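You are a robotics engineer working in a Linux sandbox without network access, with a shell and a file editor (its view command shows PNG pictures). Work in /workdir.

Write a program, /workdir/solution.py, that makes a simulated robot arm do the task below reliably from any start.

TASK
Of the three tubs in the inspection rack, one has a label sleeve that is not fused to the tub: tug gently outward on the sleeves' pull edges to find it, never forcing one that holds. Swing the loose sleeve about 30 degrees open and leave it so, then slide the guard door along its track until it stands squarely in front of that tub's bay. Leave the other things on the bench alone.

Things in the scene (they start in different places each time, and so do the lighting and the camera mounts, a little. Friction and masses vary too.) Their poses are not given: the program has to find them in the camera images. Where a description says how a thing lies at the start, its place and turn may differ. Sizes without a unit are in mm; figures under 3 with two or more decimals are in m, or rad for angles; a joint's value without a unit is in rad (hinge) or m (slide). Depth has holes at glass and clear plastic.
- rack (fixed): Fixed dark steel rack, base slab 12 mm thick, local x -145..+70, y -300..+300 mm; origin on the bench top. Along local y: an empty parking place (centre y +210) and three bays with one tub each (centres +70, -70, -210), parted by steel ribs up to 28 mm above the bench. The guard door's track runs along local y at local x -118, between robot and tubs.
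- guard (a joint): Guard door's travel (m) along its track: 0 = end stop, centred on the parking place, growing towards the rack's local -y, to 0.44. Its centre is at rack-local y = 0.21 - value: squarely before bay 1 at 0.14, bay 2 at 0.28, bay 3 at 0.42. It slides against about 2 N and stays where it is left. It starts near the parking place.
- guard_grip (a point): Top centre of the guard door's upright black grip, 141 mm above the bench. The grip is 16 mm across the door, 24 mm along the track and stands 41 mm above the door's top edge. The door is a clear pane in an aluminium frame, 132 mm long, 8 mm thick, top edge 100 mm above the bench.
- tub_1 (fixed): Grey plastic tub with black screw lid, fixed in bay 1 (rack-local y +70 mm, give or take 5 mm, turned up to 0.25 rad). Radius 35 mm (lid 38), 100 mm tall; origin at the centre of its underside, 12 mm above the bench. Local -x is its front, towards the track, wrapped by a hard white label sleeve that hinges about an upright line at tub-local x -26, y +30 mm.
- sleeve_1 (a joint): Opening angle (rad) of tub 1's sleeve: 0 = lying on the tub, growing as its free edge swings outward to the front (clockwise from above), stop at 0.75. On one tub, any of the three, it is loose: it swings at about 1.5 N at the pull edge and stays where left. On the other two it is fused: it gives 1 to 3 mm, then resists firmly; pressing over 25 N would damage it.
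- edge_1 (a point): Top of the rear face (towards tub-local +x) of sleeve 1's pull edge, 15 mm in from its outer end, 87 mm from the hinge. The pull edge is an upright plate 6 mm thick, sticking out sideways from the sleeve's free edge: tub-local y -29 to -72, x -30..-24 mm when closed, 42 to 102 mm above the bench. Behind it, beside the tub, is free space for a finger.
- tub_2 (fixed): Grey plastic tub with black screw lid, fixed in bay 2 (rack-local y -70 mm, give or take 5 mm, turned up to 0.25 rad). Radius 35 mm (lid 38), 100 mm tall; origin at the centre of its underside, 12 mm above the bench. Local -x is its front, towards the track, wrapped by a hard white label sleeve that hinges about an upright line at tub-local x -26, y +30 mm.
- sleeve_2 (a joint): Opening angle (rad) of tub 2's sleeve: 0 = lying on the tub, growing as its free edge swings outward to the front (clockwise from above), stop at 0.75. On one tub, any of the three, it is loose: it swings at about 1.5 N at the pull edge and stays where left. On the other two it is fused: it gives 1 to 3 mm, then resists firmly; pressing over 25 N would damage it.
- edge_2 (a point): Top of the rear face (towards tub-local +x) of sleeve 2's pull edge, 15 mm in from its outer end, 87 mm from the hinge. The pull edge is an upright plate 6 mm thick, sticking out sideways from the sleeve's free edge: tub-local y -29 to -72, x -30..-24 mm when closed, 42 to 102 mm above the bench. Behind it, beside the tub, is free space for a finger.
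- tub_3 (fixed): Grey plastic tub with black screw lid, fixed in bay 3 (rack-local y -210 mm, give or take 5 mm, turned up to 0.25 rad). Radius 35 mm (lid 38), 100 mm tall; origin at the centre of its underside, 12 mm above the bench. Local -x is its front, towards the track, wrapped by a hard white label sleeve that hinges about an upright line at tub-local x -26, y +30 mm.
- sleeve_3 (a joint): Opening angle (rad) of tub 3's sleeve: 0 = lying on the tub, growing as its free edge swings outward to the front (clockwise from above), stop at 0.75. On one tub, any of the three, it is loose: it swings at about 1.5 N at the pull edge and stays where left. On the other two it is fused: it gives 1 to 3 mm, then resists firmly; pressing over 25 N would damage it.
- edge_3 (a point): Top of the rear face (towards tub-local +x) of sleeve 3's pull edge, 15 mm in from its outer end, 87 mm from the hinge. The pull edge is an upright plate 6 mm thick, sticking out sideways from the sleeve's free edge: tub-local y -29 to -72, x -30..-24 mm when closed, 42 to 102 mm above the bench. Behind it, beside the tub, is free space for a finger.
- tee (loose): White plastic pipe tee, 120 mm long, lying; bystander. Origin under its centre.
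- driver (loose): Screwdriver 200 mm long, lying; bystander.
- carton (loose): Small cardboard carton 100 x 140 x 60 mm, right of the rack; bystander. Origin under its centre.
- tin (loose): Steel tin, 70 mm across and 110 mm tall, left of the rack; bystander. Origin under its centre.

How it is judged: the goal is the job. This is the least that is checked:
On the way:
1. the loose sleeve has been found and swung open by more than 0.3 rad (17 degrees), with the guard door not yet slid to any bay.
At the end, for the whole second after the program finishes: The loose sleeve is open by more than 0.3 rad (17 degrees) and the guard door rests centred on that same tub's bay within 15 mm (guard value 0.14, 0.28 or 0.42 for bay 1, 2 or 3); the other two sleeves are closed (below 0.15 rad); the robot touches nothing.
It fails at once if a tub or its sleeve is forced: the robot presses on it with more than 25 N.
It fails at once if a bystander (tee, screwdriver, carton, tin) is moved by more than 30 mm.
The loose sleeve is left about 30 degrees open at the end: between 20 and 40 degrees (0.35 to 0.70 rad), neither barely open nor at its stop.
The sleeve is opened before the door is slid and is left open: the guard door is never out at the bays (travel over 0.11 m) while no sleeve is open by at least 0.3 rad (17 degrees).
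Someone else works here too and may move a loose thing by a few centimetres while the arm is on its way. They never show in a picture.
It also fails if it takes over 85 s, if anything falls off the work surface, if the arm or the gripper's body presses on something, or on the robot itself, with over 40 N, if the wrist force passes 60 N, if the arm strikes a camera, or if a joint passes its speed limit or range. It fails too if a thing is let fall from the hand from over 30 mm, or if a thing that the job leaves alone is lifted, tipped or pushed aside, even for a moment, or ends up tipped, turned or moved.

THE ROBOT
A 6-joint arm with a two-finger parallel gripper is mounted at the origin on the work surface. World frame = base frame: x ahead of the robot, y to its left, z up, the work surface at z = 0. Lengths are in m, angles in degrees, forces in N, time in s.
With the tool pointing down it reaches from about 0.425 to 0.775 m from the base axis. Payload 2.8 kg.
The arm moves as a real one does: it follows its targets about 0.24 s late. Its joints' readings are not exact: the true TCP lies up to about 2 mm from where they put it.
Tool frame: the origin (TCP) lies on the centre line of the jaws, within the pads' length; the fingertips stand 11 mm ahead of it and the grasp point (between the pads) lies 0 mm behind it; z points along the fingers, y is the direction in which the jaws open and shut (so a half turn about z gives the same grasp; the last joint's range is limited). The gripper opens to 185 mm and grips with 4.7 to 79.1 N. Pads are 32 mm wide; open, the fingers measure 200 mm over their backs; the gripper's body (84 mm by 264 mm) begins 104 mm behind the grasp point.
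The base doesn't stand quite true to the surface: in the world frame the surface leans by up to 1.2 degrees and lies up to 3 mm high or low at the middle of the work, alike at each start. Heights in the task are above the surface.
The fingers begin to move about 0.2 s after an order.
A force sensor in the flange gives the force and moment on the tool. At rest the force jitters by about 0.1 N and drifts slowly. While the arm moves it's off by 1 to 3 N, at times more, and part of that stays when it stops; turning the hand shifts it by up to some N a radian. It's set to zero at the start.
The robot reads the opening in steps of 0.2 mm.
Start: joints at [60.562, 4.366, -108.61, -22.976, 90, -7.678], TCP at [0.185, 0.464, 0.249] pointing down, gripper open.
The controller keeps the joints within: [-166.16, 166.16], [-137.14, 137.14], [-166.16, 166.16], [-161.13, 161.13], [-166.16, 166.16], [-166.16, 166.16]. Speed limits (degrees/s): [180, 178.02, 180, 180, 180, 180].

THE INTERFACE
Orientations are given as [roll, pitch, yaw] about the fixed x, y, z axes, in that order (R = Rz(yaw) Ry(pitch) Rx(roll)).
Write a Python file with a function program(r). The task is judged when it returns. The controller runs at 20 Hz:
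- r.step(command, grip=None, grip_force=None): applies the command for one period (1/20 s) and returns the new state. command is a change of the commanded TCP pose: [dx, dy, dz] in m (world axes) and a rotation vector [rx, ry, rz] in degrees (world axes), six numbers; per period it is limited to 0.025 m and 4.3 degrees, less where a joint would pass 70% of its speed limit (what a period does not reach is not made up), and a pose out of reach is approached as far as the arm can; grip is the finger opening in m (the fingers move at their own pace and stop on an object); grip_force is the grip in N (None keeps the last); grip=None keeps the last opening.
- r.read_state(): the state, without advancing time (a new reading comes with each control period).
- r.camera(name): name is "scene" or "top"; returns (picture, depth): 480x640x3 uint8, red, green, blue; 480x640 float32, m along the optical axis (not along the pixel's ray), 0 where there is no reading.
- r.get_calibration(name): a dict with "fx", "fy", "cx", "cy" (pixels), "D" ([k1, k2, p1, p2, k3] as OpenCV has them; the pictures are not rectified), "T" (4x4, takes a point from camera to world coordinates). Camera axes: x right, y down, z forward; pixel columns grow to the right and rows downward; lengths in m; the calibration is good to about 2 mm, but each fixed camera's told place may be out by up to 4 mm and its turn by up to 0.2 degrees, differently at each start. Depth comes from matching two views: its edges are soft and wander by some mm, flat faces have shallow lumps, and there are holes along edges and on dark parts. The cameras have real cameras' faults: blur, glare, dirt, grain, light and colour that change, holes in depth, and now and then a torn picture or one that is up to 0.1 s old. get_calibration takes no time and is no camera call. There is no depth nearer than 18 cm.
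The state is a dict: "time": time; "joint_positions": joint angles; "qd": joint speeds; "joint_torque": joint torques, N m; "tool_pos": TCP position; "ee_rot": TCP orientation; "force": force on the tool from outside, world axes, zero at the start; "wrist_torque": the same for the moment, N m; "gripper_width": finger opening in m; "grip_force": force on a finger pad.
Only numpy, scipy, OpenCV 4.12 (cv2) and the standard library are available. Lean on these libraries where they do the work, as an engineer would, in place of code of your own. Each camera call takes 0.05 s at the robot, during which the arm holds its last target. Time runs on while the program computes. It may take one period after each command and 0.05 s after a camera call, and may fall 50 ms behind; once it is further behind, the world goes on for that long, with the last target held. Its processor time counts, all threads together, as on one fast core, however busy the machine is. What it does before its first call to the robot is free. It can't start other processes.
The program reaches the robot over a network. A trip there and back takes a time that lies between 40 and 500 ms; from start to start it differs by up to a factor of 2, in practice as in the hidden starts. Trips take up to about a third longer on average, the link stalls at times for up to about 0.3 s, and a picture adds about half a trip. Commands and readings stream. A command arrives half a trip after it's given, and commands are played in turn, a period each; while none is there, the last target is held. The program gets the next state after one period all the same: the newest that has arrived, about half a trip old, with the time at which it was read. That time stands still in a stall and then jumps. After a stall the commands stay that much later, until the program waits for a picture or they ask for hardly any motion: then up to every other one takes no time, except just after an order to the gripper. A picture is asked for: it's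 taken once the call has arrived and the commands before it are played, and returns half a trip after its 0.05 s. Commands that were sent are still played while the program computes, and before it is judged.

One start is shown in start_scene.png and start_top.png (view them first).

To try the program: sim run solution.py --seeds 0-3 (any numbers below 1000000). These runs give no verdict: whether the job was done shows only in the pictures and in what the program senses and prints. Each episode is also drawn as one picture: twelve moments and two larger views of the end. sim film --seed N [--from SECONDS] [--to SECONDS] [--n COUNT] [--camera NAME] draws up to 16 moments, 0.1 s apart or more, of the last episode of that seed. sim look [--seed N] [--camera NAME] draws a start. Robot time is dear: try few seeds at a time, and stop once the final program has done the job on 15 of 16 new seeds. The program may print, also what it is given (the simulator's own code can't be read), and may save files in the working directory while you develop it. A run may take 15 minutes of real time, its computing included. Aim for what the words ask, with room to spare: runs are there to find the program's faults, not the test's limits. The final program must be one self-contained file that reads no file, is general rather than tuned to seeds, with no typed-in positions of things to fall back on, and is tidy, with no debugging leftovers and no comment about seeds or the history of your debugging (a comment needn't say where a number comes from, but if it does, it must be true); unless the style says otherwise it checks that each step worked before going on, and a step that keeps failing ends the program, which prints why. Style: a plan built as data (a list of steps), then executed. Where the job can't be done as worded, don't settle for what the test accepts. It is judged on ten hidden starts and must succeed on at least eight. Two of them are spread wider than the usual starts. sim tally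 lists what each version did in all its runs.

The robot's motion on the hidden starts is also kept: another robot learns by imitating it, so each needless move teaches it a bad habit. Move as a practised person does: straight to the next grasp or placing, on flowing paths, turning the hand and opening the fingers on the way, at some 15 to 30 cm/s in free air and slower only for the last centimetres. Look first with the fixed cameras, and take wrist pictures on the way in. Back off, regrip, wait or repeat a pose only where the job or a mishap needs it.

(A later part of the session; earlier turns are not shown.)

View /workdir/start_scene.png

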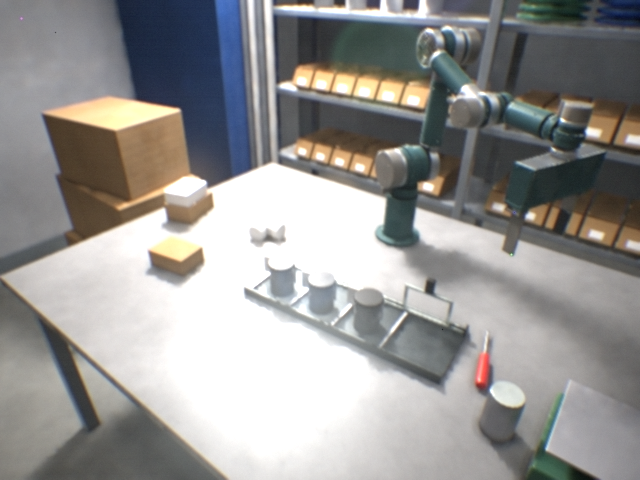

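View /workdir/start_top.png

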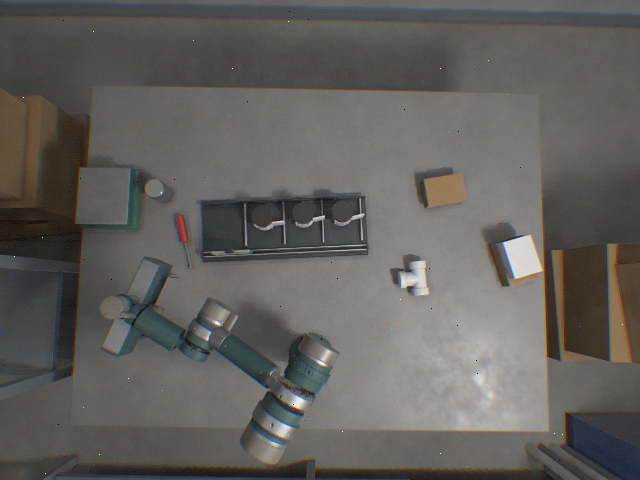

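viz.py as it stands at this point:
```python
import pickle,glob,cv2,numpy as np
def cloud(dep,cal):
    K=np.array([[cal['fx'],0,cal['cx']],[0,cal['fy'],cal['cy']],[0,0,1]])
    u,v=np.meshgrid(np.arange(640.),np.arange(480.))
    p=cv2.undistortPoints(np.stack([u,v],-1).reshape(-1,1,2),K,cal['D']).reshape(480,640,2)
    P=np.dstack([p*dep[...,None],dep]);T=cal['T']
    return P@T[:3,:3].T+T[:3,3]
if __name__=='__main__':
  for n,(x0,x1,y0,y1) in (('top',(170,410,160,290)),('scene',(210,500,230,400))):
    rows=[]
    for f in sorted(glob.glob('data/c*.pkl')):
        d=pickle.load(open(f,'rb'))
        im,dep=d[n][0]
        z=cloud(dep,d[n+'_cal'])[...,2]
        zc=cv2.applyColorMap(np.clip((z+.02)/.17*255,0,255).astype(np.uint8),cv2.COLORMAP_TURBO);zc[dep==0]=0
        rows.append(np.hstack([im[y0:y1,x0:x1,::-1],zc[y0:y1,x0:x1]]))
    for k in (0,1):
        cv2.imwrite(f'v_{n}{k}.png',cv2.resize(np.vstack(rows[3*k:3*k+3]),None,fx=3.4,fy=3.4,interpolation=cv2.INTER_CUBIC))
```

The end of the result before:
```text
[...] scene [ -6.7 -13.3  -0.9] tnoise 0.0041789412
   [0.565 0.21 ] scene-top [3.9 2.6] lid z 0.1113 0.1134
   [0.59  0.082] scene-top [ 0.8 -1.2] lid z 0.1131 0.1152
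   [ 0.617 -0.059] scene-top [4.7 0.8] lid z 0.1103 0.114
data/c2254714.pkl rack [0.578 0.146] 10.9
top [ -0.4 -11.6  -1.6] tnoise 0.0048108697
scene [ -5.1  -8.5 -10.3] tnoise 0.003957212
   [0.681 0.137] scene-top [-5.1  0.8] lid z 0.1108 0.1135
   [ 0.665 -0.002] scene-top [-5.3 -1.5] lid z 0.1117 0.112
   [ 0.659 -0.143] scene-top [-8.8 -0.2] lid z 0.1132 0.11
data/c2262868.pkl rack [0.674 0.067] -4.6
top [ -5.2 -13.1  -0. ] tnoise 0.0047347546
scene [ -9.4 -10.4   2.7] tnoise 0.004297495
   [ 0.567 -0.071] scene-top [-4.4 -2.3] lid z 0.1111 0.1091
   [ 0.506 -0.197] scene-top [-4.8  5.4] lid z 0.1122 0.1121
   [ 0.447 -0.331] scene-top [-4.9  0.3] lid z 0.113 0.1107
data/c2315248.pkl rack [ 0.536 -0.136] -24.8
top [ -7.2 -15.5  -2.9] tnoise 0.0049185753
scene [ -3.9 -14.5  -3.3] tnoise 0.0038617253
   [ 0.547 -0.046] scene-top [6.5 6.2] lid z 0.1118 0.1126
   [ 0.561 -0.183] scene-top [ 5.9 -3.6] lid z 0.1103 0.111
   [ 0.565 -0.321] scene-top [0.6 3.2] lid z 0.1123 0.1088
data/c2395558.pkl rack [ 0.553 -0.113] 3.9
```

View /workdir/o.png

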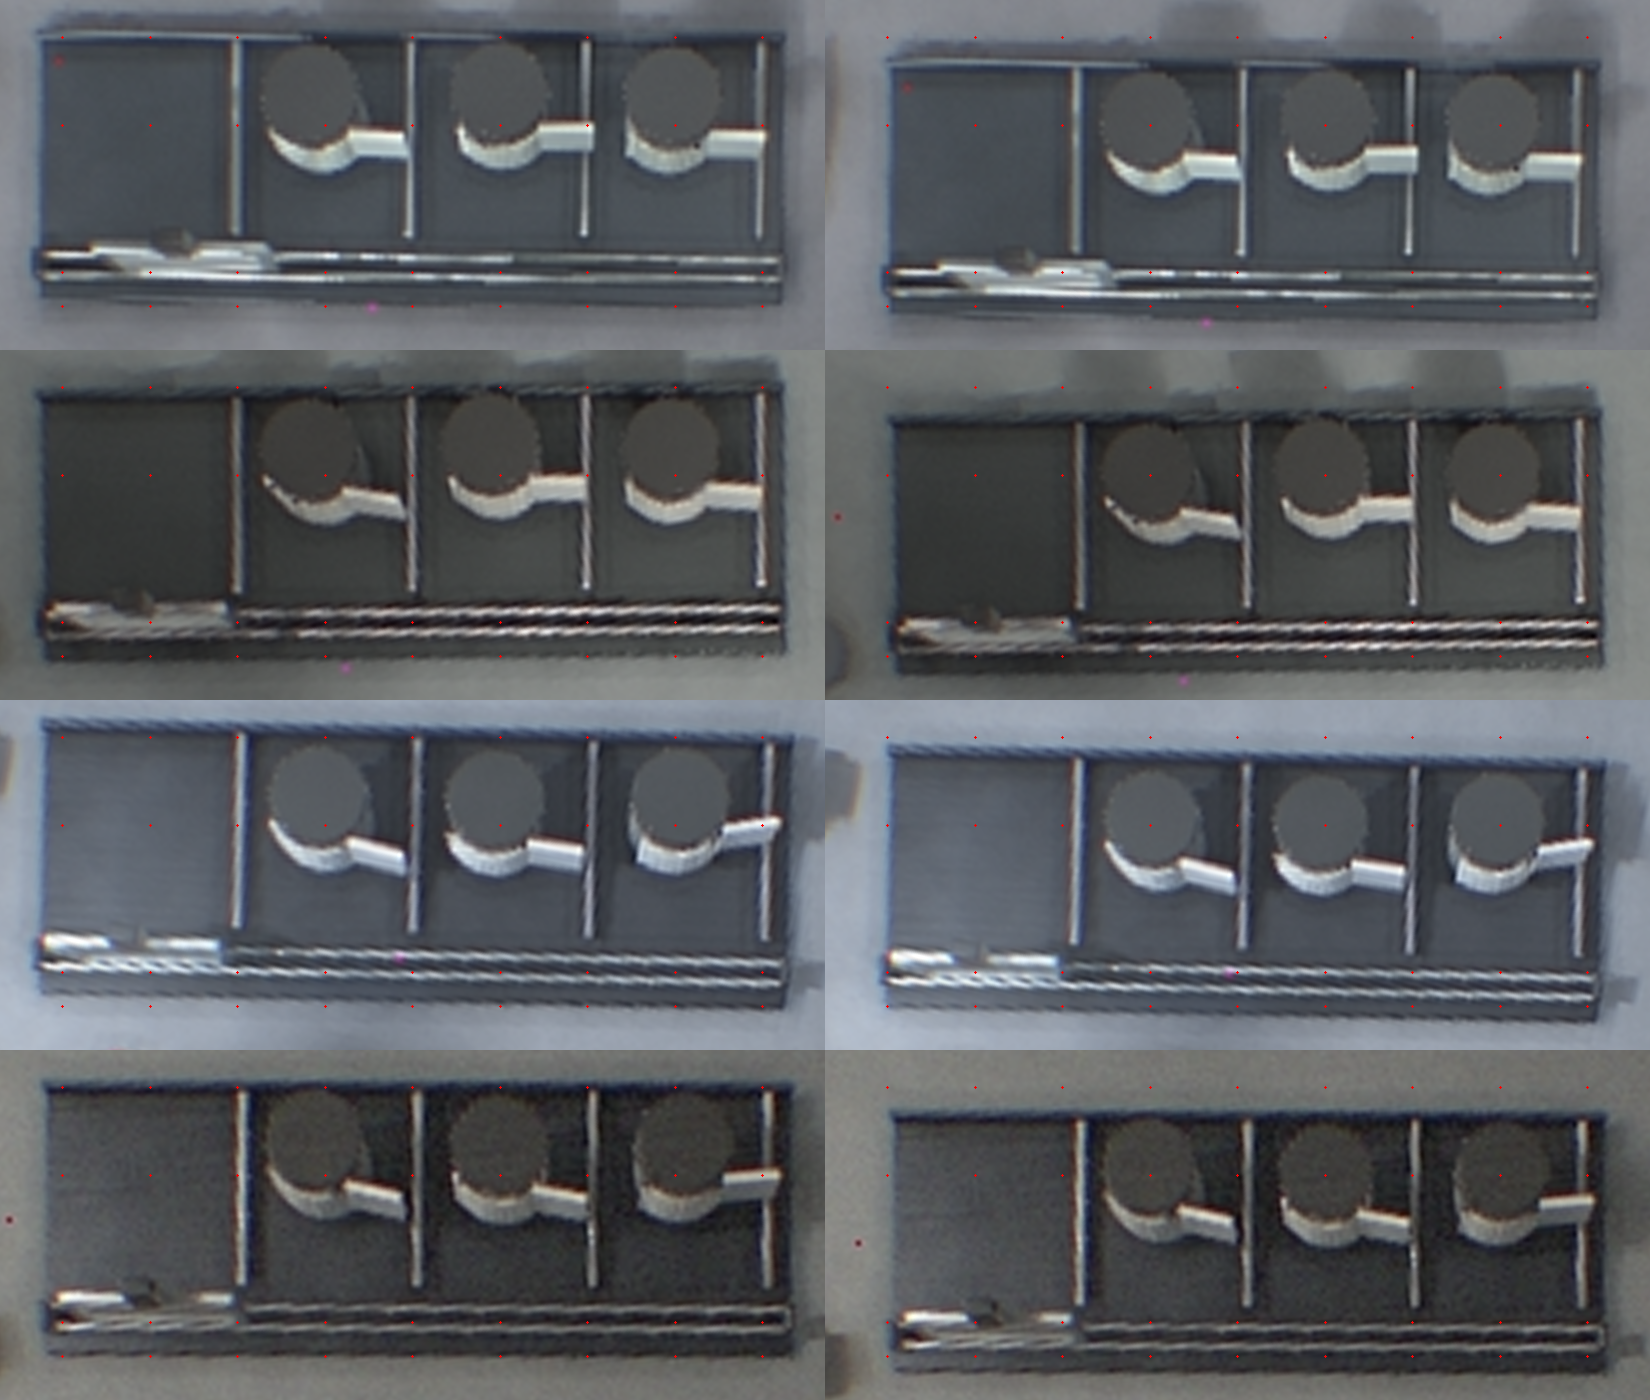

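```bash
cd /workdir; cat > p_head.py <<'E'
"""Find the loose label sleeve, swing it open and slide the guard door before its bay.

A sleeve is tugged with the fingers, not with the arm: one finger goes down behind the pull
edge and the jaws close at their lowest force, which limits the tug whatever the link's delay.
A fused sleeve stalls the jaws wide open; the loose one is drawn in between the pads.
"""
from collections import namedtuple

import cv2
import numpy as np
from scipy import ndimage, optimize
from scipy.spatial.transform import Rotation

cv2.setNumThreads(1)

# The rack, in its own frame (m).
BAY_Y = (0.07, -0.07, -0.21)
PARK_Y = 0.21
RIB_Y, RIB_X, RIB_TOP = (0.14, 0.0, -0.14, -0.28), (-0.088, 0.062), 0.028
TRACK_X, RAIL_OFFSET, RAIL_TOP = -0.118, 0.0075, 0.022
DOOR_LENGTH, DOOR_TOP = 0.132, 0.100
GRIP_LENGTH, GRIP_TOP = 0.024, 0.141

# A tub, in its own frame (m); heights are above the bench.
TUB_RADIUS, LID_RADIUS, LID_TOP = 0.035, 0.038, 0.112
HINGE = np.array([-0.026, 0.030])
EDGE_X, EDGE_Y = (-0.030, -0.024), (-0.072, -0.029)
SLEEVE_Z = (0.042, 0.102)

E
cat > p_vis.py <<'E'

class Failure(Exception):
    """A step did not work."""


# ---------------------------------------------------------------- geometry

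def place(pose, points):
    """Take points (..., 2 or 3) from the upright frame pose = (x, y, yaw) to its parent."""
    points = np.array(points, float)
    c, s = np.cos(pose[2]), np.sin(pose[2])
    points[..., :2] = points[..., :2] @ np.array([[c, s], [-s, c]]) + pose[:2]
    return points


def unplace(pose, points):
    """The inverse of place."""
    origin = place((0, 0, -pose[2]), pose[:2])
    return place((-origin[0], -origin[1], -pose[2]), points)


def swung(points, angle):
    """Tub-frame points of a closed sleeve, once it has opened by angle."""
    return place((*HINGE, -angle), unplace((*HINGE, 0), points))


def prism(outline, heights):
    """Corners of the upright prism over a polygon."""
    return np.array([(*p, z) for z in heights for p in outline])


def box(xs, ys, zs):
    return prism([(x, y) for x in xs for y in ys], zs)


def arc(radius, angles):
    return radius * np.c_[np.cos(angles), np.sin(angles)]


# ---------------------------------------------------------------- perception

class Bench:
    """The leaning work surface. Bench coordinates have z = 0 on it, x and y as in the world."""
    MIDDLE = np.array([0.6, 0.0, 0.0])

    def __init__(self, plane):
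        self.plane = plane  # slope along x, slope along y, height at MIDDLE
        self.rotation = Rotation.from_rotvec([plane[1], -plane[0], 0]).as_matrix()
        self.shift = self.MIDDLE + [0, 0, plane[2]] - self.rotation @ self.MIDDLE

    @classmethod
    def fit(cls, points):
        offset = points - cls.MIDDLE
        near = offset[np.all(np.abs(offset) < [0.35, 0.5, 0.035], axis=1)][::3]
        if len(near) < 500:
            raise Failure("the bench is not visible in depth")
        design = np.c_[near[:, :2], np.ones(len(near))]
        keep = np.ones(len(near), bool)
        for band in (0.012, 0.008, 0.006, 0.005, 0.005):
            plane = np.linalg.lstsq(design[keep], near[keep, 2], rcond=None)[0]
            keep = np.abs(design @ plane - near[:, 2]) < band
        return cls(plane)

    def to_world(self, points):
        return points @ self.rotation.T + self.shift

    def from_world(self, points):
        return (points - self.shift) @ self.rotation


class Camera:
    """A fixed camera: its lens model and where it sees the bench."""

    def __init__(self, name, calibration):
        c = calibration
        self.name = name
        self.matrix = np.array([[c["fx"], 0, c["cx"]], [0, c["fy"], c["cy"]], [0, 0, 1]])
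        self.distortion = np.array(c["D"], float)
        self.pose = np.array(c["T"], float)
        x, y = cv2.initInverseRectificationMap(self.matrix, self.distortion, None, np.eye(3),
                                               (640, 480), cv2.CV_32FC1)
        self.rays = np.dstack([x, y, np.ones_like(x)])
        self.bench = None

    def cloud(self, depth):
        """Bench coordinates of the depth readings; the first call also finds the bench."""
        seen = depth > 0
        points = (self.rays[seen] * depth[seen, None]) @ self.pose[:3, :3].T + self.pose[:3, 3]
        if self.bench is None:
            self.bench = Bench.fit(points)
        points = self.bench.from_world(points)
        return points[(points[:, 2] > 0.035) & (points[:, 2] < 0.16)]

    def pixels(self, points):
        """Pixel positions of points (..., 3) in bench coordinates."""
        local = (self.bench.to_world(points) - self.pose[:3, 3]) @ self.pose[:3, :3]
        uv, _ = cv2.projectPoints(local.reshape(-1, 3), np.zeros(3), np.zeros(3),
                                  self.matrix, self.distortion)
        return uv.reshape(*points.shape[:-1], 2)


def merge_frames(frames):
    """One grey picture and one depth map from several; the median removes a torn picture."""
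    greys = np.array([cv2.cvtColor(picture, cv2.COLOR_RGB2GRAY) for picture, _ in frames])
    depths = np.array([depth for _, depth in frames])
    grey = np.sort(greys, axis=0)[len(frames) // 2].astype(np.float32)
    return grey, depths.sum(axis=0) / np.maximum((depths > 0).sum(axis=0), 1).astype(np.float32)


def find_rack(points):
    """Rough rack pose: three lid-sized discs at lid height, in a row, one bay apart."""
    cell, extent = 0.005, np.array([[0.2, 1.0], [-0.7, 0.7]])
    shape = np.round(np.ptp(extent, axis=1) / cell).astype(int)
    tops = points[np.abs(points[:, 2] - LID_TOP) < 0.015]
    filled = np.float32(np.histogram2d(tops[:, 0], tops[:, 1], shape, extent)[0] > 0)
    radius = np.hypot(*np.mgrid[-14:15, -14:15]) * cell
    disc, ring = radius < LID_RADIUS, (radius > 0.048) & (radius < 0.068)
    lid = cv2.filter2D(filled, -1, disc / disc.sum() - ring / ring.sum())

    def row_score(yaw):
        step = place((0, 0, yaw), (0, BAY_Y[0] - BAY_Y[1])) / cell
        left, right = (cv2.warpAffine(lid, np.array([[1, 0, s[1]], [0, 1, s[0]]]), lid.shape[::-1])
                       for s in (step, -step))
        return np.cbrt(np.prod(np.maximum([left, lid, right], 0), axis=0))

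    yaws = np.radians(np.arange(-70, 71, 2))
    scores = np.array([row_score(yaw) for yaw in yaws])
    k, i, j = np.unravel_index(scores.argmax(), scores.shape)
    if scores[k, i, j] < 0.3:
        raise Failure("no row of three tubs is visible")
    middle_tub = extent[:, 0] + (np.array([i, j]) + 0.5) * cell
    return np.array([*place((*middle_tub, yaws[k]), (0, -BAY_Y[1])), yaws[k]])


def refine_rack(camera, grey, rack):
    """Lay the rack's ribs and rails on the bright lines in the picture."""
    ribs = [(x, y, RIB_TOP) for y in RIB_Y for x in np.linspace(*RIB_X, 20)]
    rails = [(TRACK_X + side * RAIL_OFFSET, y, RAIL_TOP)
             for side in (-1, 1) for y in np.linspace(-0.28, 0.09, 40)]
    lines = np.array(ribs + rails)

    def darkness(change, picture):
        uv = camera.pixels(place(rack + change * [0.001, 0.001, 0.004], lines))
        return -ndimage.map_coordinates(picture, uv.T[::-1], order=1).mean()

    ridges = cv2.morphologyEx(grey, cv2.MORPH_TOPHAT, np.ones((5, 5), np.uint8))
    change = np.zeros(3)
    for blur, stride in ((2.0, 4.0), (0.7, 1.0)):
        simplex = change + stride * np.vstack([np.zeros(3), np.eye(3)])
        change = optimize.minimize(
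            darkness, change, (cv2.GaussianBlur(ridges, (0, 0), blur),), method="Nelder-Mead",
            options=dict(initial_simplex=simplex, xatol=0.2, fatol=np.inf)).x
    return rack + change * [0.001, 0.001, 0.004]


class SleeveMatcher:
    """Compares the picture of one bay with a drawing of the white sleeve under the tub's lid."""
    ZOOM = 4
    BAND = np.radians(np.linspace(131, 229, 7))
    SLEEVE = np.array([prism([*arc(TUB_RADIUS, ends), *arc(0.040, ends)], SLEEVE_Z)
                       for ends in zip(BAND, BAND[1:])] + [box(EDGE_X, EDGE_Y, SLEEVE_Z)])
    LID = prism(arc(LID_RADIUS, np.linspace(0, 2 * np.pi, 24)), (SLEEVE_Z[1], LID_TOP))

    def __init__(self, camera, grey, rack, bay):
        self.camera = camera
        y = BAY_Y[bay]
        region = camera.pixels(place(rack, box((-0.088, 0.03), (y - 0.085, y + 0.05), (0.04, 0.1))))
        u, v, width, height = cv2.boundingRect(np.float32(region))
        self.corner, self.size = np.array([u, v]), (width, height)
        ribs = np.array([box(RIB_X, (rib - 0.005, rib + 0.005), (0.012, RIB_TOP)) for rib in RIB_Y])
        self.ribs = self.shrink(self.draw(camera.pixels(place(rack, ribs))))
        self.inside = self.shrink(self.draw([region])) > 0.5
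        patch = cv2.getRectSubPix(grey, self.size, (u + (width - 1) / 2, v + (height - 1) / 2))
        self.patch = cv2.GaussianBlur(patch, (0, 0), 0.7)[self.inside]

    def draw(self, solids):
        canvas = np.zeros(np.array(self.size[::-1]) * self.ZOOM, np.uint8)
        for corners in solids:
            fine = ((corners - self.corner + 0.5) * self.ZOOM - 0.5) * 16
            cv2.fillConvexPoly(canvas, cv2.convexHull(np.int32(fine)), 255, cv2.LINE_8, 4)
        return canvas

    def shrink(self, canvas):
        small = cv2.resize(canvas, self.size, interpolation=cv2.INTER_AREA)
        return cv2.GaussianBlur(np.float32(small) / 255, (0, 0), 0.9)

    def mismatch(self, tub, angle=0.0):
        """Share of the picture's variance that the drawing leaves unexplained."""
        lid = self.draw([self.camera.pixels(place(tub, self.LID))])
        sleeve = self.draw(self.camera.pixels(place(tub, swung(self.SLEEVE, angle))))
        white = self.shrink(cv2.subtract(sleeve, lid))
        layers = np.dstack([white, self.shrink(lid), self.ribs * (1 - white), np.ones_like(white)])
        shades = np.linalg.lstsq(layers[self.inside], self.patch, rcond=None)[0]
        if shades[0] <= 0:
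            return 1.0
        return np.var(self.patch - layers[self.inside] @ shades) / np.var(self.patch)


def find_tub(camera, grey, rack, bay):
    """Pose of the tub in a bay, from its closed sleeve."""
    matcher = SleeveMatcher(camera, grey, rack, bay)
    nominal = np.array([*place(rack, (0, BAY_Y[bay])), rack[2]])
    scale = np.array([0.001, 0.001, 0.02])

    def cost(change):
        return matcher.mismatch(nominal + change * scale)

    start = min((np.array([0, 0, turn]) for turn in range(-12, 13, 4)), key=cost)
    fit = optimize.minimize(cost, start, method="Nelder-Mead", options=dict(
        initial_simplex=start + 3.0 * np.vstack([np.zeros(3), np.eye(3)]), xatol=0.3, fatol=0.01))
    if fit.fun > 0.5 or np.hypot(*fit.x[:2]) > 12 or abs(fit.x[2]) > 20:
        raise Failure(f"the sleeve of tub {bay + 1} is not clearly visible")
    return nominal + fit.x * scale


def tub_wall_shift(camera, points, tubs):
    """How far from the given tubs this camera sees their walls."""
    walls = points[(points[:, 2] > 0.04) & (points[:, 2] < 0.09)]
    spokes = []
    for tub in tubs:
        spoke = walls[:, :2] - tub[:2]
        facing = spoke @ (camera.pose[:2, 3] - tub[:2]) > 0
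        spokes.append(spoke[facing & (np.linalg.norm(spoke, axis=1) < TUB_RADIUS + 0.018)])
    spokes = np.vstack(spokes)
    if len(spokes) < 100:
        raise Failure(f"the {camera.name} camera does not see the tubs")
    return optimize.least_squares(lambda s: np.linalg.norm(spokes - s, axis=1) - TUB_RADIUS,
                                  np.zeros(2), loss="cauchy", f_scale=0.003).x


def find_door(local_points):
    """Rack-frame y of the door's centre: the door-long stretch of track that stands tall."""
    x, y, z = local_points.T
    tall = y[(np.abs(x - TRACK_X) < 0.02) & (z > 0.06)]
    centres = np.arange(-0.24, PARK_Y + 0.02, 0.002)
    filled = (np.abs(tall - np.arange(-0.32, 0.32, 0.002)[:, None]) < 0.002).sum(axis=1) >= 2
    covered = np.arange(-0.32, 0.32, 0.002)[filled]
    cover = (np.abs(covered - centres[:, None]) < DOOR_LENGTH / 2).sum(axis=1)
    if cover.max() * 0.002 < 0.6 * DOOR_LENGTH:
        raise Failure("the guard door is not visible")
    return centres[cover >= cover.max() - 1].mean()


class Layout:
    """Where the rack, tubs and door are, as the top camera sees them.

    Both cameras' mounts are a few mm out, so the arm aims midway between their two views.
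    """

    def __init__(self, top, top_frames, scene, scene_frames):
        grey, depth = merge_frames(top_frames)
        above, aside = top.cloud(depth), scene.cloud(merge_frames(scene_frames)[1])
        self.rack = refine_rack(top, grey, find_rack(np.vstack([above, aside])))
        self.tubs = [find_tub(top, grey, self.rack, bay) for bay in range(len(BAY_Y))]
        shift = np.append(tub_wall_shift(scene, aside, self.tubs), 0)
        if np.linalg.norm(shift) > 0.02:
            raise Failure("the two cameras disagree about the tubs")
        self.door_y = find_door(unplace(self.rack, np.vstack([above, aside - shift])))
        self.correction = shift / 2
        self.bench = Bench((top.bench.plane + scene.bench.plane) / 2)

    def world(self, frame, point):
        """World position of a point given in the rack's or a tub's frame."""
        return self.bench.to_world(place(frame, point) + self.correction)

E
cat > tvis.py <<'E'
import pickle,glob,time,sys
exec(open('p_head.py').read()+open('p_vis.py').read())
rows=[]
for f in sorted(glob.glob('data/c*.pkl')):
    d=pickle.load(open(f,'rb'));t=time.process_time()
    top,sc=Camera('top',d['top_cal']),Camera('scene',d['scene_cal'])
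    L=Layout(top,d['top'][:3],sc,d['scene'][:1]);t=time.process_time()-t
    grey,_=merge_frames(d['top'][:3])
    print(f,round(t,2),L.rack.round(3),'shift',(L.correction*2000).round(1),'door',round(.21-L.door_y,3))
    Z=6;I=cv2.resize(d['top'][0][0][...,::-1],None,fx=Z,fy=Z,interpolation=cv2.INTER_CUBIC)
    def dr(P,c):cv2.polylines(I,[cv2.convexHull(np.int32((top.pixels(P)+.5)*Z))],True,c,1)
    for b,tb in enumerate(L.tubs):
        print('   ',(unplace(L.rack,tb[:2])*1000-[0,BAY_Y[b]*1000]).round(1),round(tb[2]-L.rack[2],3),round(SleeveMatcher(top,grey,L.rack,b).mismatch(tb),3))
        dr(place(tb,SleeveMatcher.LID),(0,255,0));dr(place(tb,SleeveMatcher.SLEEVE[-1]),(0,0,255))
    dr(place(L.rack,box((-.145,.07),(-.3,.3),(.012,))),(255,255,0))
    dr(place(L.rack,box((-.122,-.114),(L.door_y-.066,L.door_y+.066),(.1,))),(0,0,255))
    u,v=np.int32(top.pixels(place(L.rack,np.array([[-.04,0,0]])))[0]*Z)
    rows.append(I[v-300:v+300,u-560:u+560][::1])
cv2.imwrite('o.png',np.vstack([np.hstack(rows[i:i+2]) for i in (0,2,4)]))
E
OMP_NUM_THREADS=1 python3 tvis.py
```

View /workdir/o.png

```text
data/c2165971.pkl 0.34 [ 0.631  0.117 -0.005] shift [  5.2 -10.9   0. ] door 0.041
    [-4.4  0.4] -0.004 0.091
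    [-2.  -1.2] 0.089 0.126
    [-3.8  5. ] 0.028 0.152
data/c2172631.pkl 0.31 [ 0.621  0.074 -0.179] shift [3.9 2.2 0. ] door 0.011
    [-0.6 -1.6] -0.114 0.136
    [2.6 1.3] 0.032 0.102
    [-3.   4.9] -0.02 0.115
data/c2254714.pkl 0.3 [0.585 0.145 0.166] shift [ 2.4 -3.   0. ] door 0.002
    [-5.8  1.8] -0.183 0.184
    [-6.3  6.9] -0.084 0.149
    [-1.5  6.7] 0.203 0.243
data/c2262868.pkl 0.29 [ 0.678  0.063 -0.084] shift [-9.5 -1.3  0. ] door 0.006
    [0.7 4.7] -0.169 0.322
    [-3.5  3. ] -0.115 0.189
    [-2.3  3.6] 0.135 0.272
data/c2315248.pkl 0.32 [ 0.533 -0.139 -0.438] shift [-5.3  0.5  0. ] door 0.029
    [2.6 5.5] 0.147 0.152
    [-0.8  6.1] -0.213 0.116
    [ 3.1 -2.5] -0.12 0.202
Traceback (most recent call last):
  File "/workdir/tvis.py", line 7, in <module>
    L=Layout(top,d['top'][:3],sc,d['scene'][:1]);t=time.process_time()-t
  File "<string>", line 283, in __init__
  File "<string>", line 241, in find_tub
Failure: the sleeve of tub 3 is not clearly visible
```

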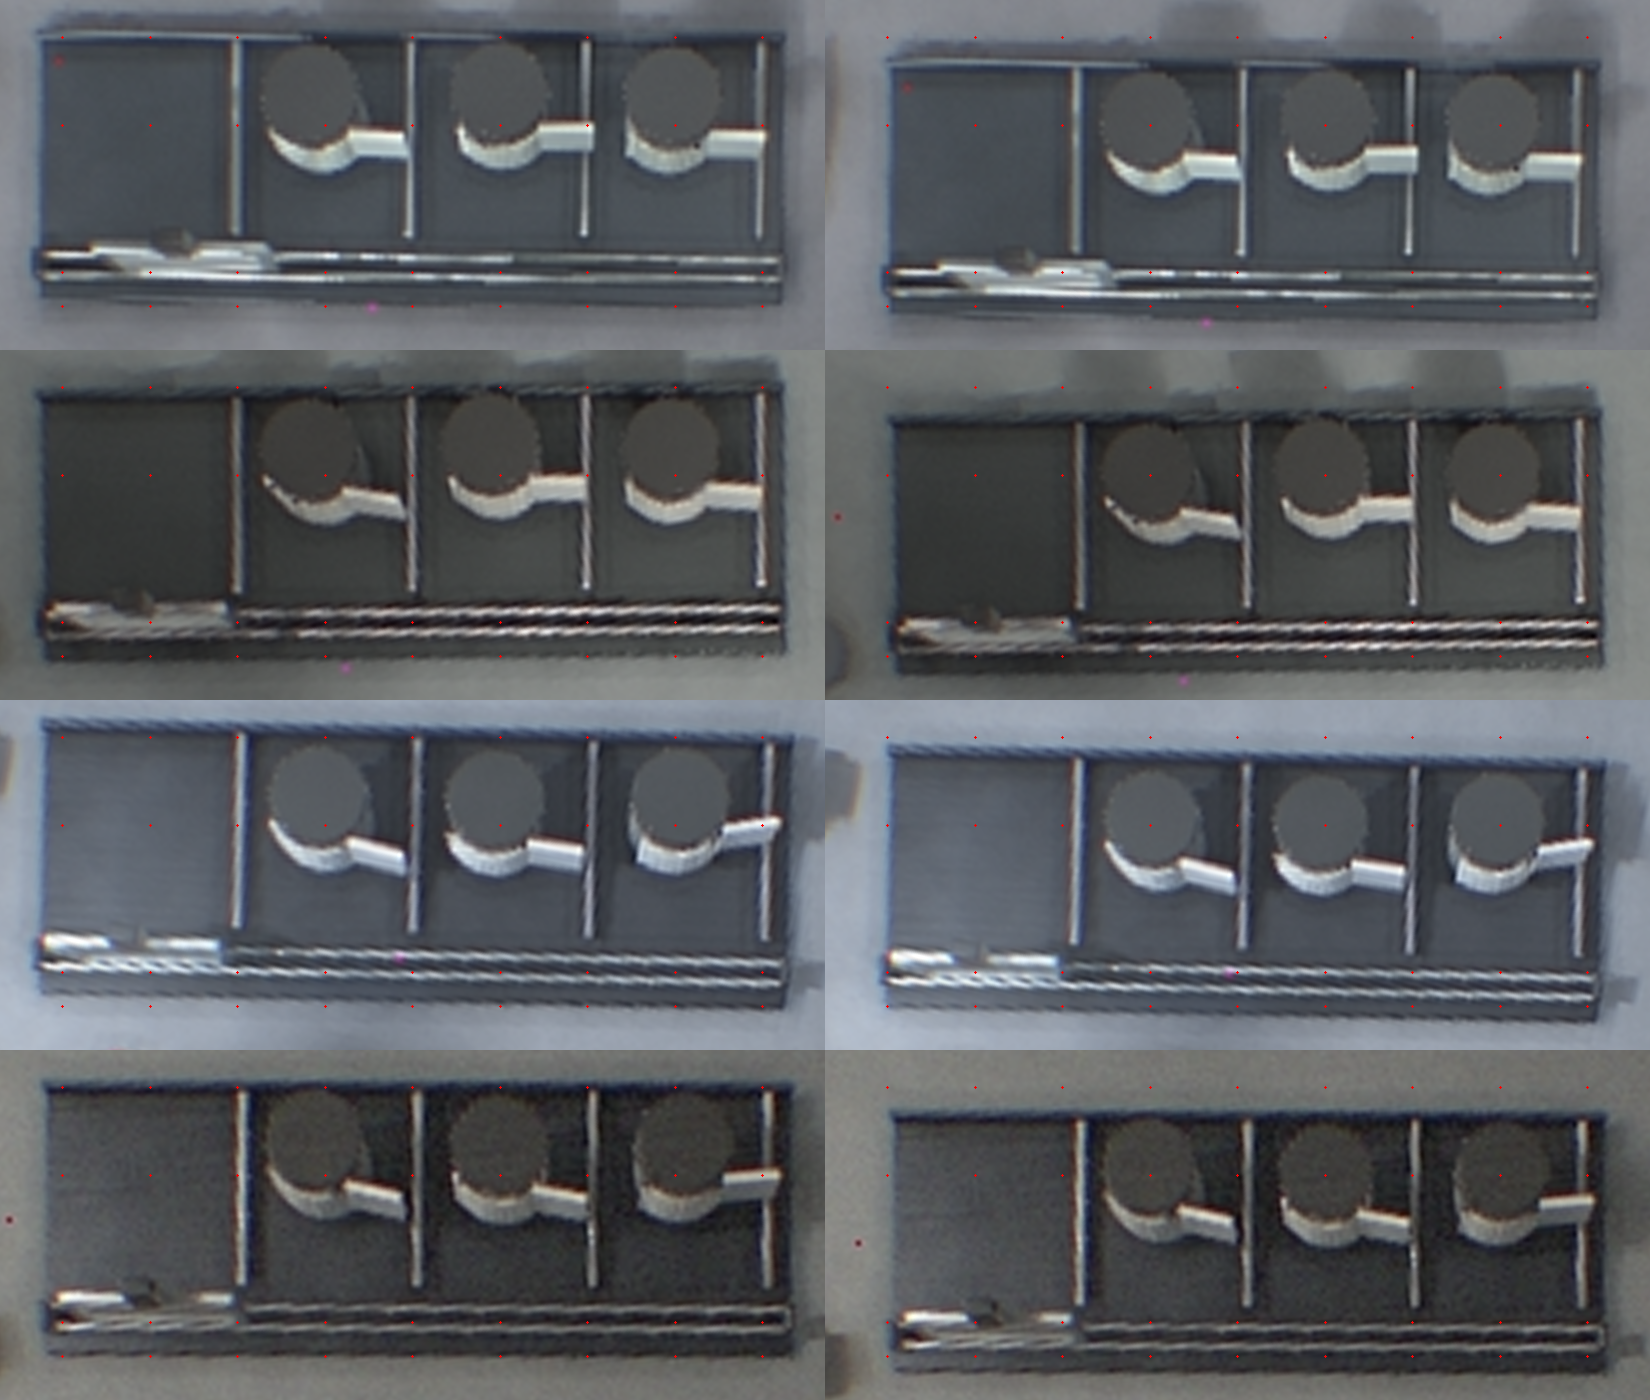

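```bash
cd /workdir; cat > tv2.py <<'E'
import pickle,glob,time,sys
exec(open('p_head.py').read()+open('p_vis.py').read().replace('if fit.fun > 0.5 or','if 0 and fit.fun > 0.5 or 0 and').replace('or abs(fit.x[2]) > 20',''))
rows=[]
for f in sorted(glob.glob('data/c*.pkl')):
    d=pickle.load(open(f,'rb'))
    top,sc=Camera('top',d['top_cal']),Camera('scene',d['scene_cal'])
    L=Layout(top,d['top'][:3],sc,d['scene'][:1])
    grey,_=merge_frames(d['top'][:3]);Z=10
    I=cv2.cvtColor(np.uint8(np.clip(cv2.resize(grey,None,fx=Z,fy=Z,interpolation=cv2.INTER_CUBIC)*1.3,0,255)),cv2.COLOR_GRAY2BGR)
    def dr(P,c):cv2.polylines(I,[cv2.convexHull(np.int32((top.pixels(P)+.5)*Z))],True,c,1)
    for b,tb in enumerate(L.tubs):
        dr(place(tb,SleeveMatcher.LID),(0,255,0))
        for s in SleeveMatcher.SLEEVE:dr(place(tb,s),(0,0,255))
    for y in RIB_Y:dr(place(L.rack,box(RIB_X,(y-.003,y+.003),(RIB_TOP,))),(255,255,0))
    dr(place(L.rack,box((-.145,.07),(-.3,.3),(.012,))),(255,255,0))
    u,v=np.int32(top.pixels(place(L.rack,np.array([[-.02,-.08,0.05]])))[0]*Z)
    M=cv2.getRotationMatrix2D((float(u),float(v)),-np.degrees(L.rack[2]),1);M[:,2]+=[750-u,150-v]
    rows.append(cv2.warpAffine(I,M,(1500,300)))
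cv2.imwrite('o.png',np.vstack(rows[:6]))
E
OMP_NUM_THREADS=1 python3 tv2.py
```

View /workdir/o.png

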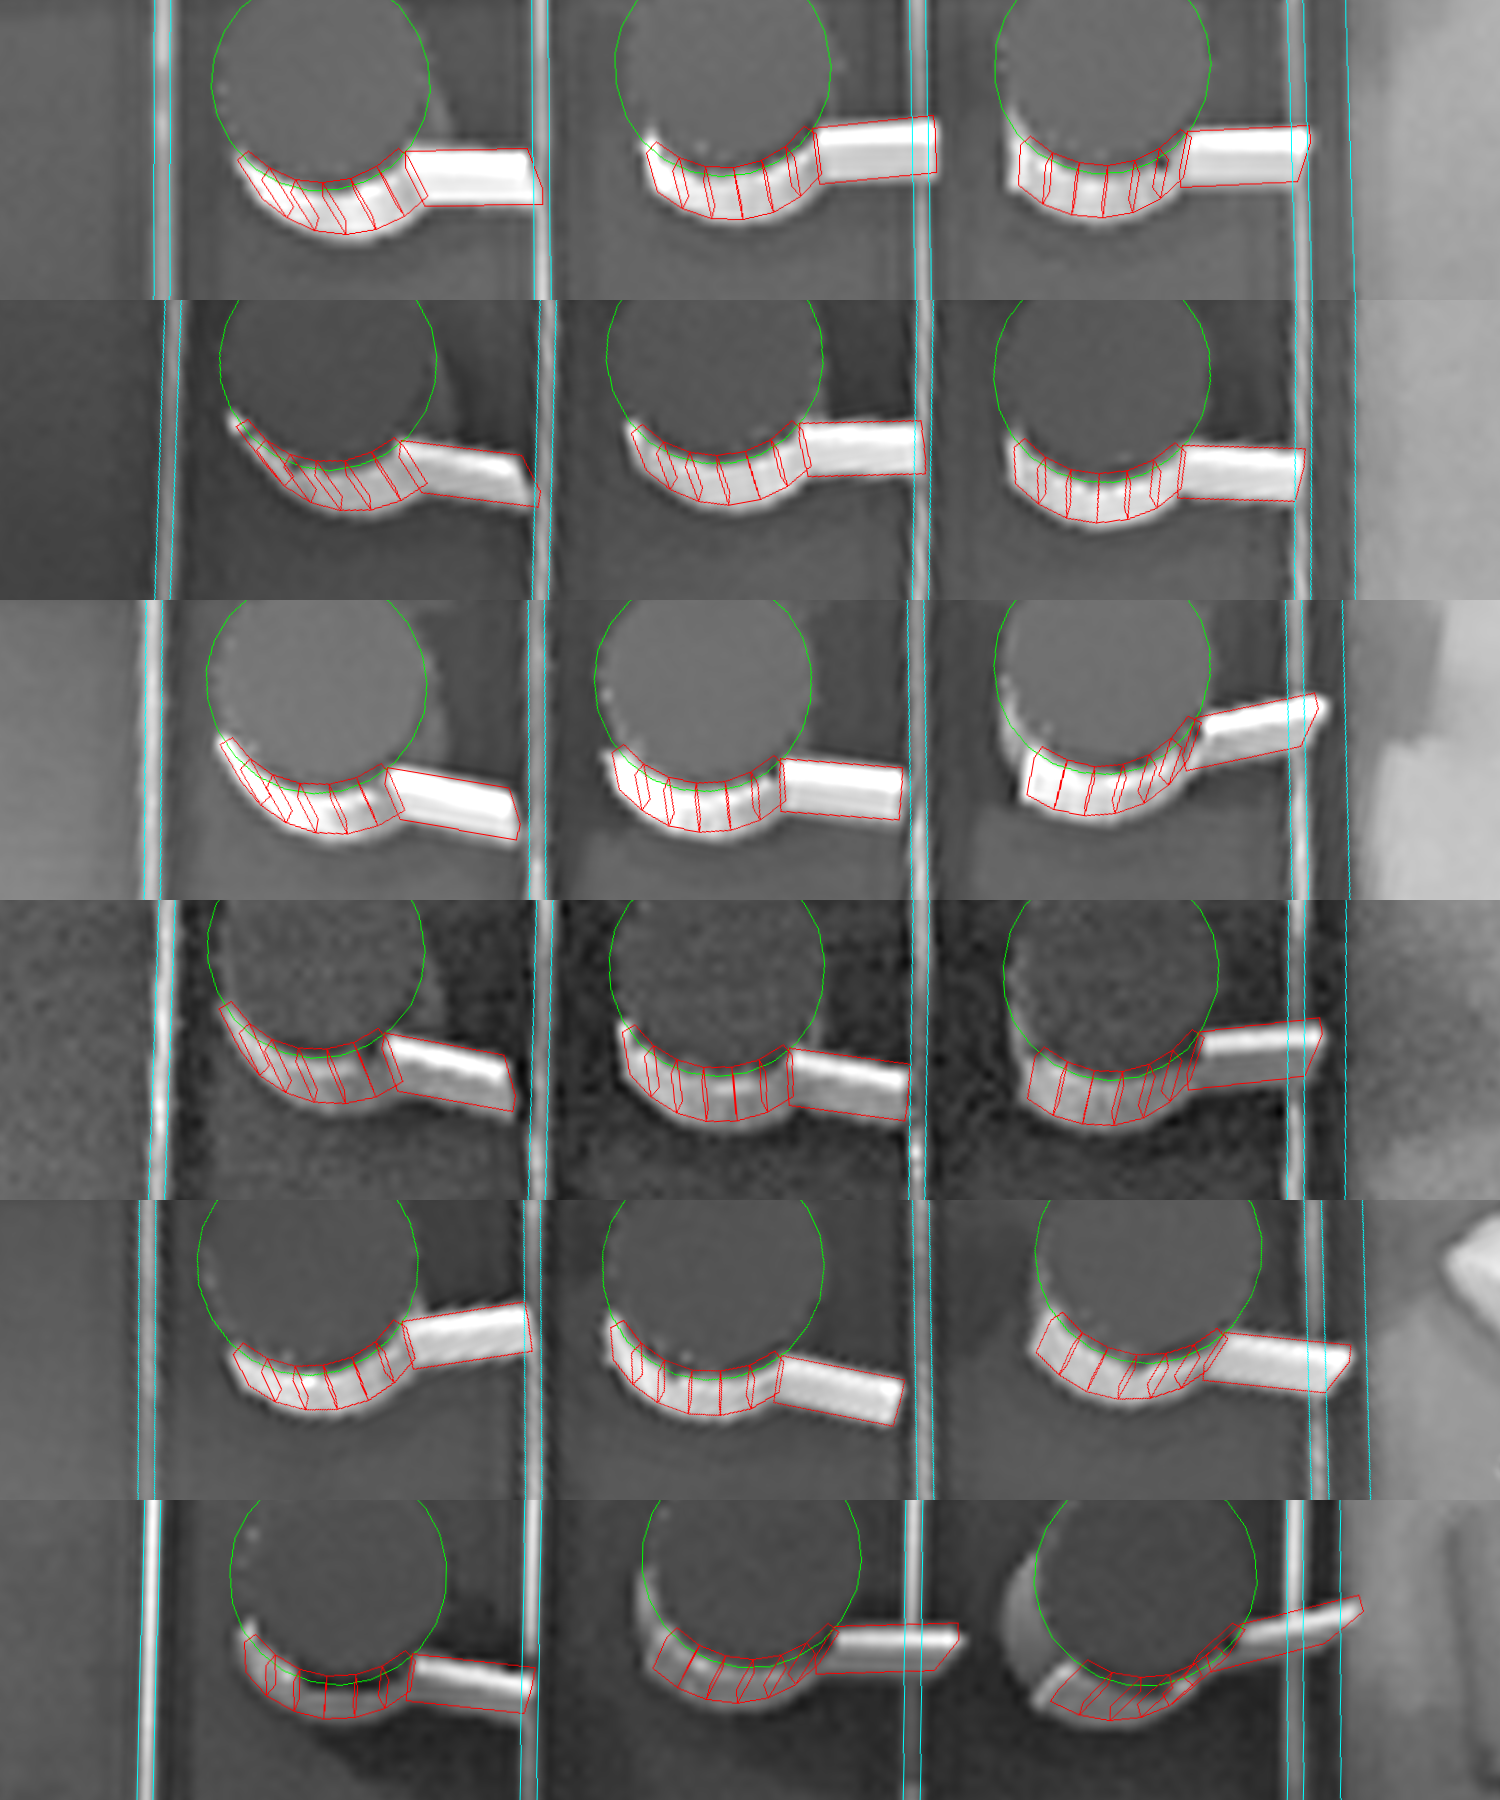

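```bash
cd /workdir; python3 - <<'E'
s=open('p_vis.py').read()
a=s.index('class SleeveMatcher');b=s.index('def find_tub')
s=s[:a]+'''class SleeveMatcher:
    """Compares the picture of one bay with a drawing of its tub, each part in a fitted shade."""
    ZOOM = 4
    ROUND = np.linspace(0, 2 * np.pi, 20, endpoint=False)
    WALL = prism(arc(TUB_RADIUS, ROUND), (SLAB_TOP, LID_TOP))
    LID = prism(arc(LID_RADIUS, ROUND), (SLEEVE_Z[1], LID_TOP))
    SLEEVE = np.array([prism([*arc(BAND_RADII[0], ends), *arc(BAND_RADII[1], ends)], BAND_Z)
                       for ends in zip(BAND_ANGLES, BAND_ANGLES[1:])]
                      + [box(EDGE_X, EDGE_Y, SLEEVE_Z)])

    def __init__(self, camera, grey, rack, bay):
        self.camera = camera
        y = BAY_Y[bay]
        space = box((-0.08, 0.02), (y - 0.085, y + 0.05), SLEEVE_Z)
        region = camera.pixels(place(rack, space))
        u, v, width, height = cv2.boundingRect(np.float32(region))
        self.corner, self.size = np.array([u, v]), (width, height)
        blank = np.zeros((height * self.ZOOM, width * self.ZOOM), np.uint8)
        self.inside = self.paint(blank.copy(), [region], 1)[::self.ZOOM, ::self.ZOOM] > 0
        slab = np.array([box(SLAB_X, SLAB_Y, (0, SLAB_TOP))])
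        ribs = np.array([box(RIB_X, (rib - 0.003, rib + 0.003), (SLAB_TOP, RIB_TOP))
                         for rib in RIB_Y])
        self.backdrop = self.paint(blank, camera.pixels(place(rack, slab)), 1)
        self.paint(self.backdrop, camera.pixels(place(rack, ribs)), 2)
        patch = cv2.getRectSubPix(grey, self.size, (u + (width - 1) / 2, v + (height - 1) / 2))
        self.patch = cv2.GaussianBlur(patch, (0, 0), 0.7)[self.inside]

    def paint(self, canvas, solids, part):
        for corners in solids:
            fine = ((corners - self.corner + 0.5) * self.ZOOM - 0.5) * 16
            cv2.fillConvexPoly(canvas, cv2.convexHull(np.int32(fine)), part, cv2.LINE_8, 4)
        return canvas

    def coverage(self, mask):
        small = cv2.resize(np.float32(mask), self.size, interpolation=cv2.INTER_AREA)
        return cv2.GaussianBlur(small, (0, 0), 0.85)[self.inside]

    def mismatch(self, tub, angle=0.0):
        """Share of the picture's variance that the drawing leaves unexplained."""
        wall, lid = self.camera.pixels(place(tub, [self.WALL, self.LID]))
        sleeve = self.camera.pixels(place(tub, swung(self.SLEEVE, angle)))
        band, edge, rim = sleeve[:-1], sleeve[-1:], sleeve[:, 4:]
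        canvas = self.backdrop.copy()
        for part, solids in enumerate(([wall], band[:3], band[3:], edge, rim, [lid]), start=3):
            self.paint(canvas, solids, part)
        layers = np.column_stack([self.coverage(canvas == part) for part in range(9)])
        shades = np.linalg.solve(layers.T @ layers + 1e-3 * np.eye(9), layers.T @ self.patch)
        slab_shade, rim_shade = shades[1], shades[7]
        if rim_shade <= slab_shade:
            return 1.0
        return np.var(self.patch - layers @ shades) / np.var(self.patch)


'''+s[b:]
open('p_vis.py','w').write(s)
h=open('p_head.py').read()
h=h.replace('PARK_Y = 0.21\n','PARK_Y = 0.21\nSLAB_X, SLAB_Y, SLAB_TOP = (-0.145, 0.070), (-0.300, 0.300), 0.012\n')
h=h.replace('SLEEVE_Z = (0.042, 0.102)\n','SLEEVE_Z = (0.042, 0.102)\nBAND_RADII, BAND_Z = (0.036, 0.040), (0.036, 0.102)\nBAND_ANGLES = np.radians(np.linspace(127, 229, 7))\n')
open('p_head.py','w').write(h)
E
cat > tv3.py <<'E'
import pickle,glob,time,sys
D=[pickle.load(open(f,'rb')) for f in sorted(glob.glob('data/c*.pkl'))]
def run(r0,r1,z0,z1,a0,rx=0.0075,show=0):
    h=open('p_head.py').read()+f'\nBAND_RADII,BAND_Z=({r0},{r1}),({z0},{z1});BAND_ANGLES=np.radians(np.linspace({a0},229,7))\n'
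    g={};exec(h+open('p_vis.py').read(),g);np=g['np'];M=[];X=[]
    for d in D:
        top,sc=g['Camera']('top',d['top_cal']),g['Camera']('scene',d['scene_cal'])
        L=g['Layout'](top,d['top'][:3],sc,d['scene'][:1]);grey,_=g['merge_frames'](d['top'][:3])
        for b,tb in enumerate(L.tubs):
            M.append(g['SleeveMatcher'](top,grey,L.rack,b).mismatch(tb));X.append(g['unplace'](L.rack,tb[:2])*1000-[0,g['BAY_Y'][b]*1000])
    print((r0,r1,z0,z1,a0),np.mean(M).round(4),np.max(M).round(3),np.mean(X,0).round(1),np.std(X,0).round(1))
for a in [(.036,.040,.036,.102,127),(.036,.040,.042,.102,127),(.036,.040,.03,.102,127),(.036,.039,.036,.102,127),(.036,.039,.03,.102,127),(.036,.041,.036,.102,127),(.036,.041,.042,.102,127),(.036,.040,.036,.096,127),(.036,.040,.036,.102,131),(.036,.040,.036,.102,123)]:run(*a)
E
OMP_NUM_THREADS=1 python3 tv3.py
```

```text
(0.036, 0.04, 0.036, 0.102, 127) 0.1109 0.311 [-2.2  1.1] [3.  2.9]
(0.036, 0.04, 0.042, 0.102, 127) 0.1103 0.302 [-2.4  1.4] [2.9 3. ]
(0.036, 0.04, 0.03, 0.102, 127) 0.1122 0.309 [-1.6  1.1] [3.1 2.9]
(0.036, 0.039, 0.036, 0.102, 127) 0.1093 0.289 [-2.1  1.6] [2.9 3. ]
(0.036, 0.039, 0.03, 0.102, 127) 0.1087 0.286 [-1.8  1.4] [2.9 2.8]
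(0.036, 0.041, 0.036, 0.102, 127) 0.114 0.291 [-1.8  1. ] [3.  2.8]
(0.036, 0.041, 0.042, 0.102, 127) 0.1128 0.297 [-2.1  1.1] [2.9 2.9]
(0.036, 0.04, 0.036, 0.096, 127) 0.1144 0.301 [-2.1  1.3] [3.  2.9]
(0.036, 0.04, 0.036, 0.102, 131) 0.1147 0.314 [-2.1  1.4] [3.1 2.8]
(0.036, 0.04, 0.036, 0.102, 123) 0.1096 0.3 [-2.3  1. ] [3.2 2.9]
```

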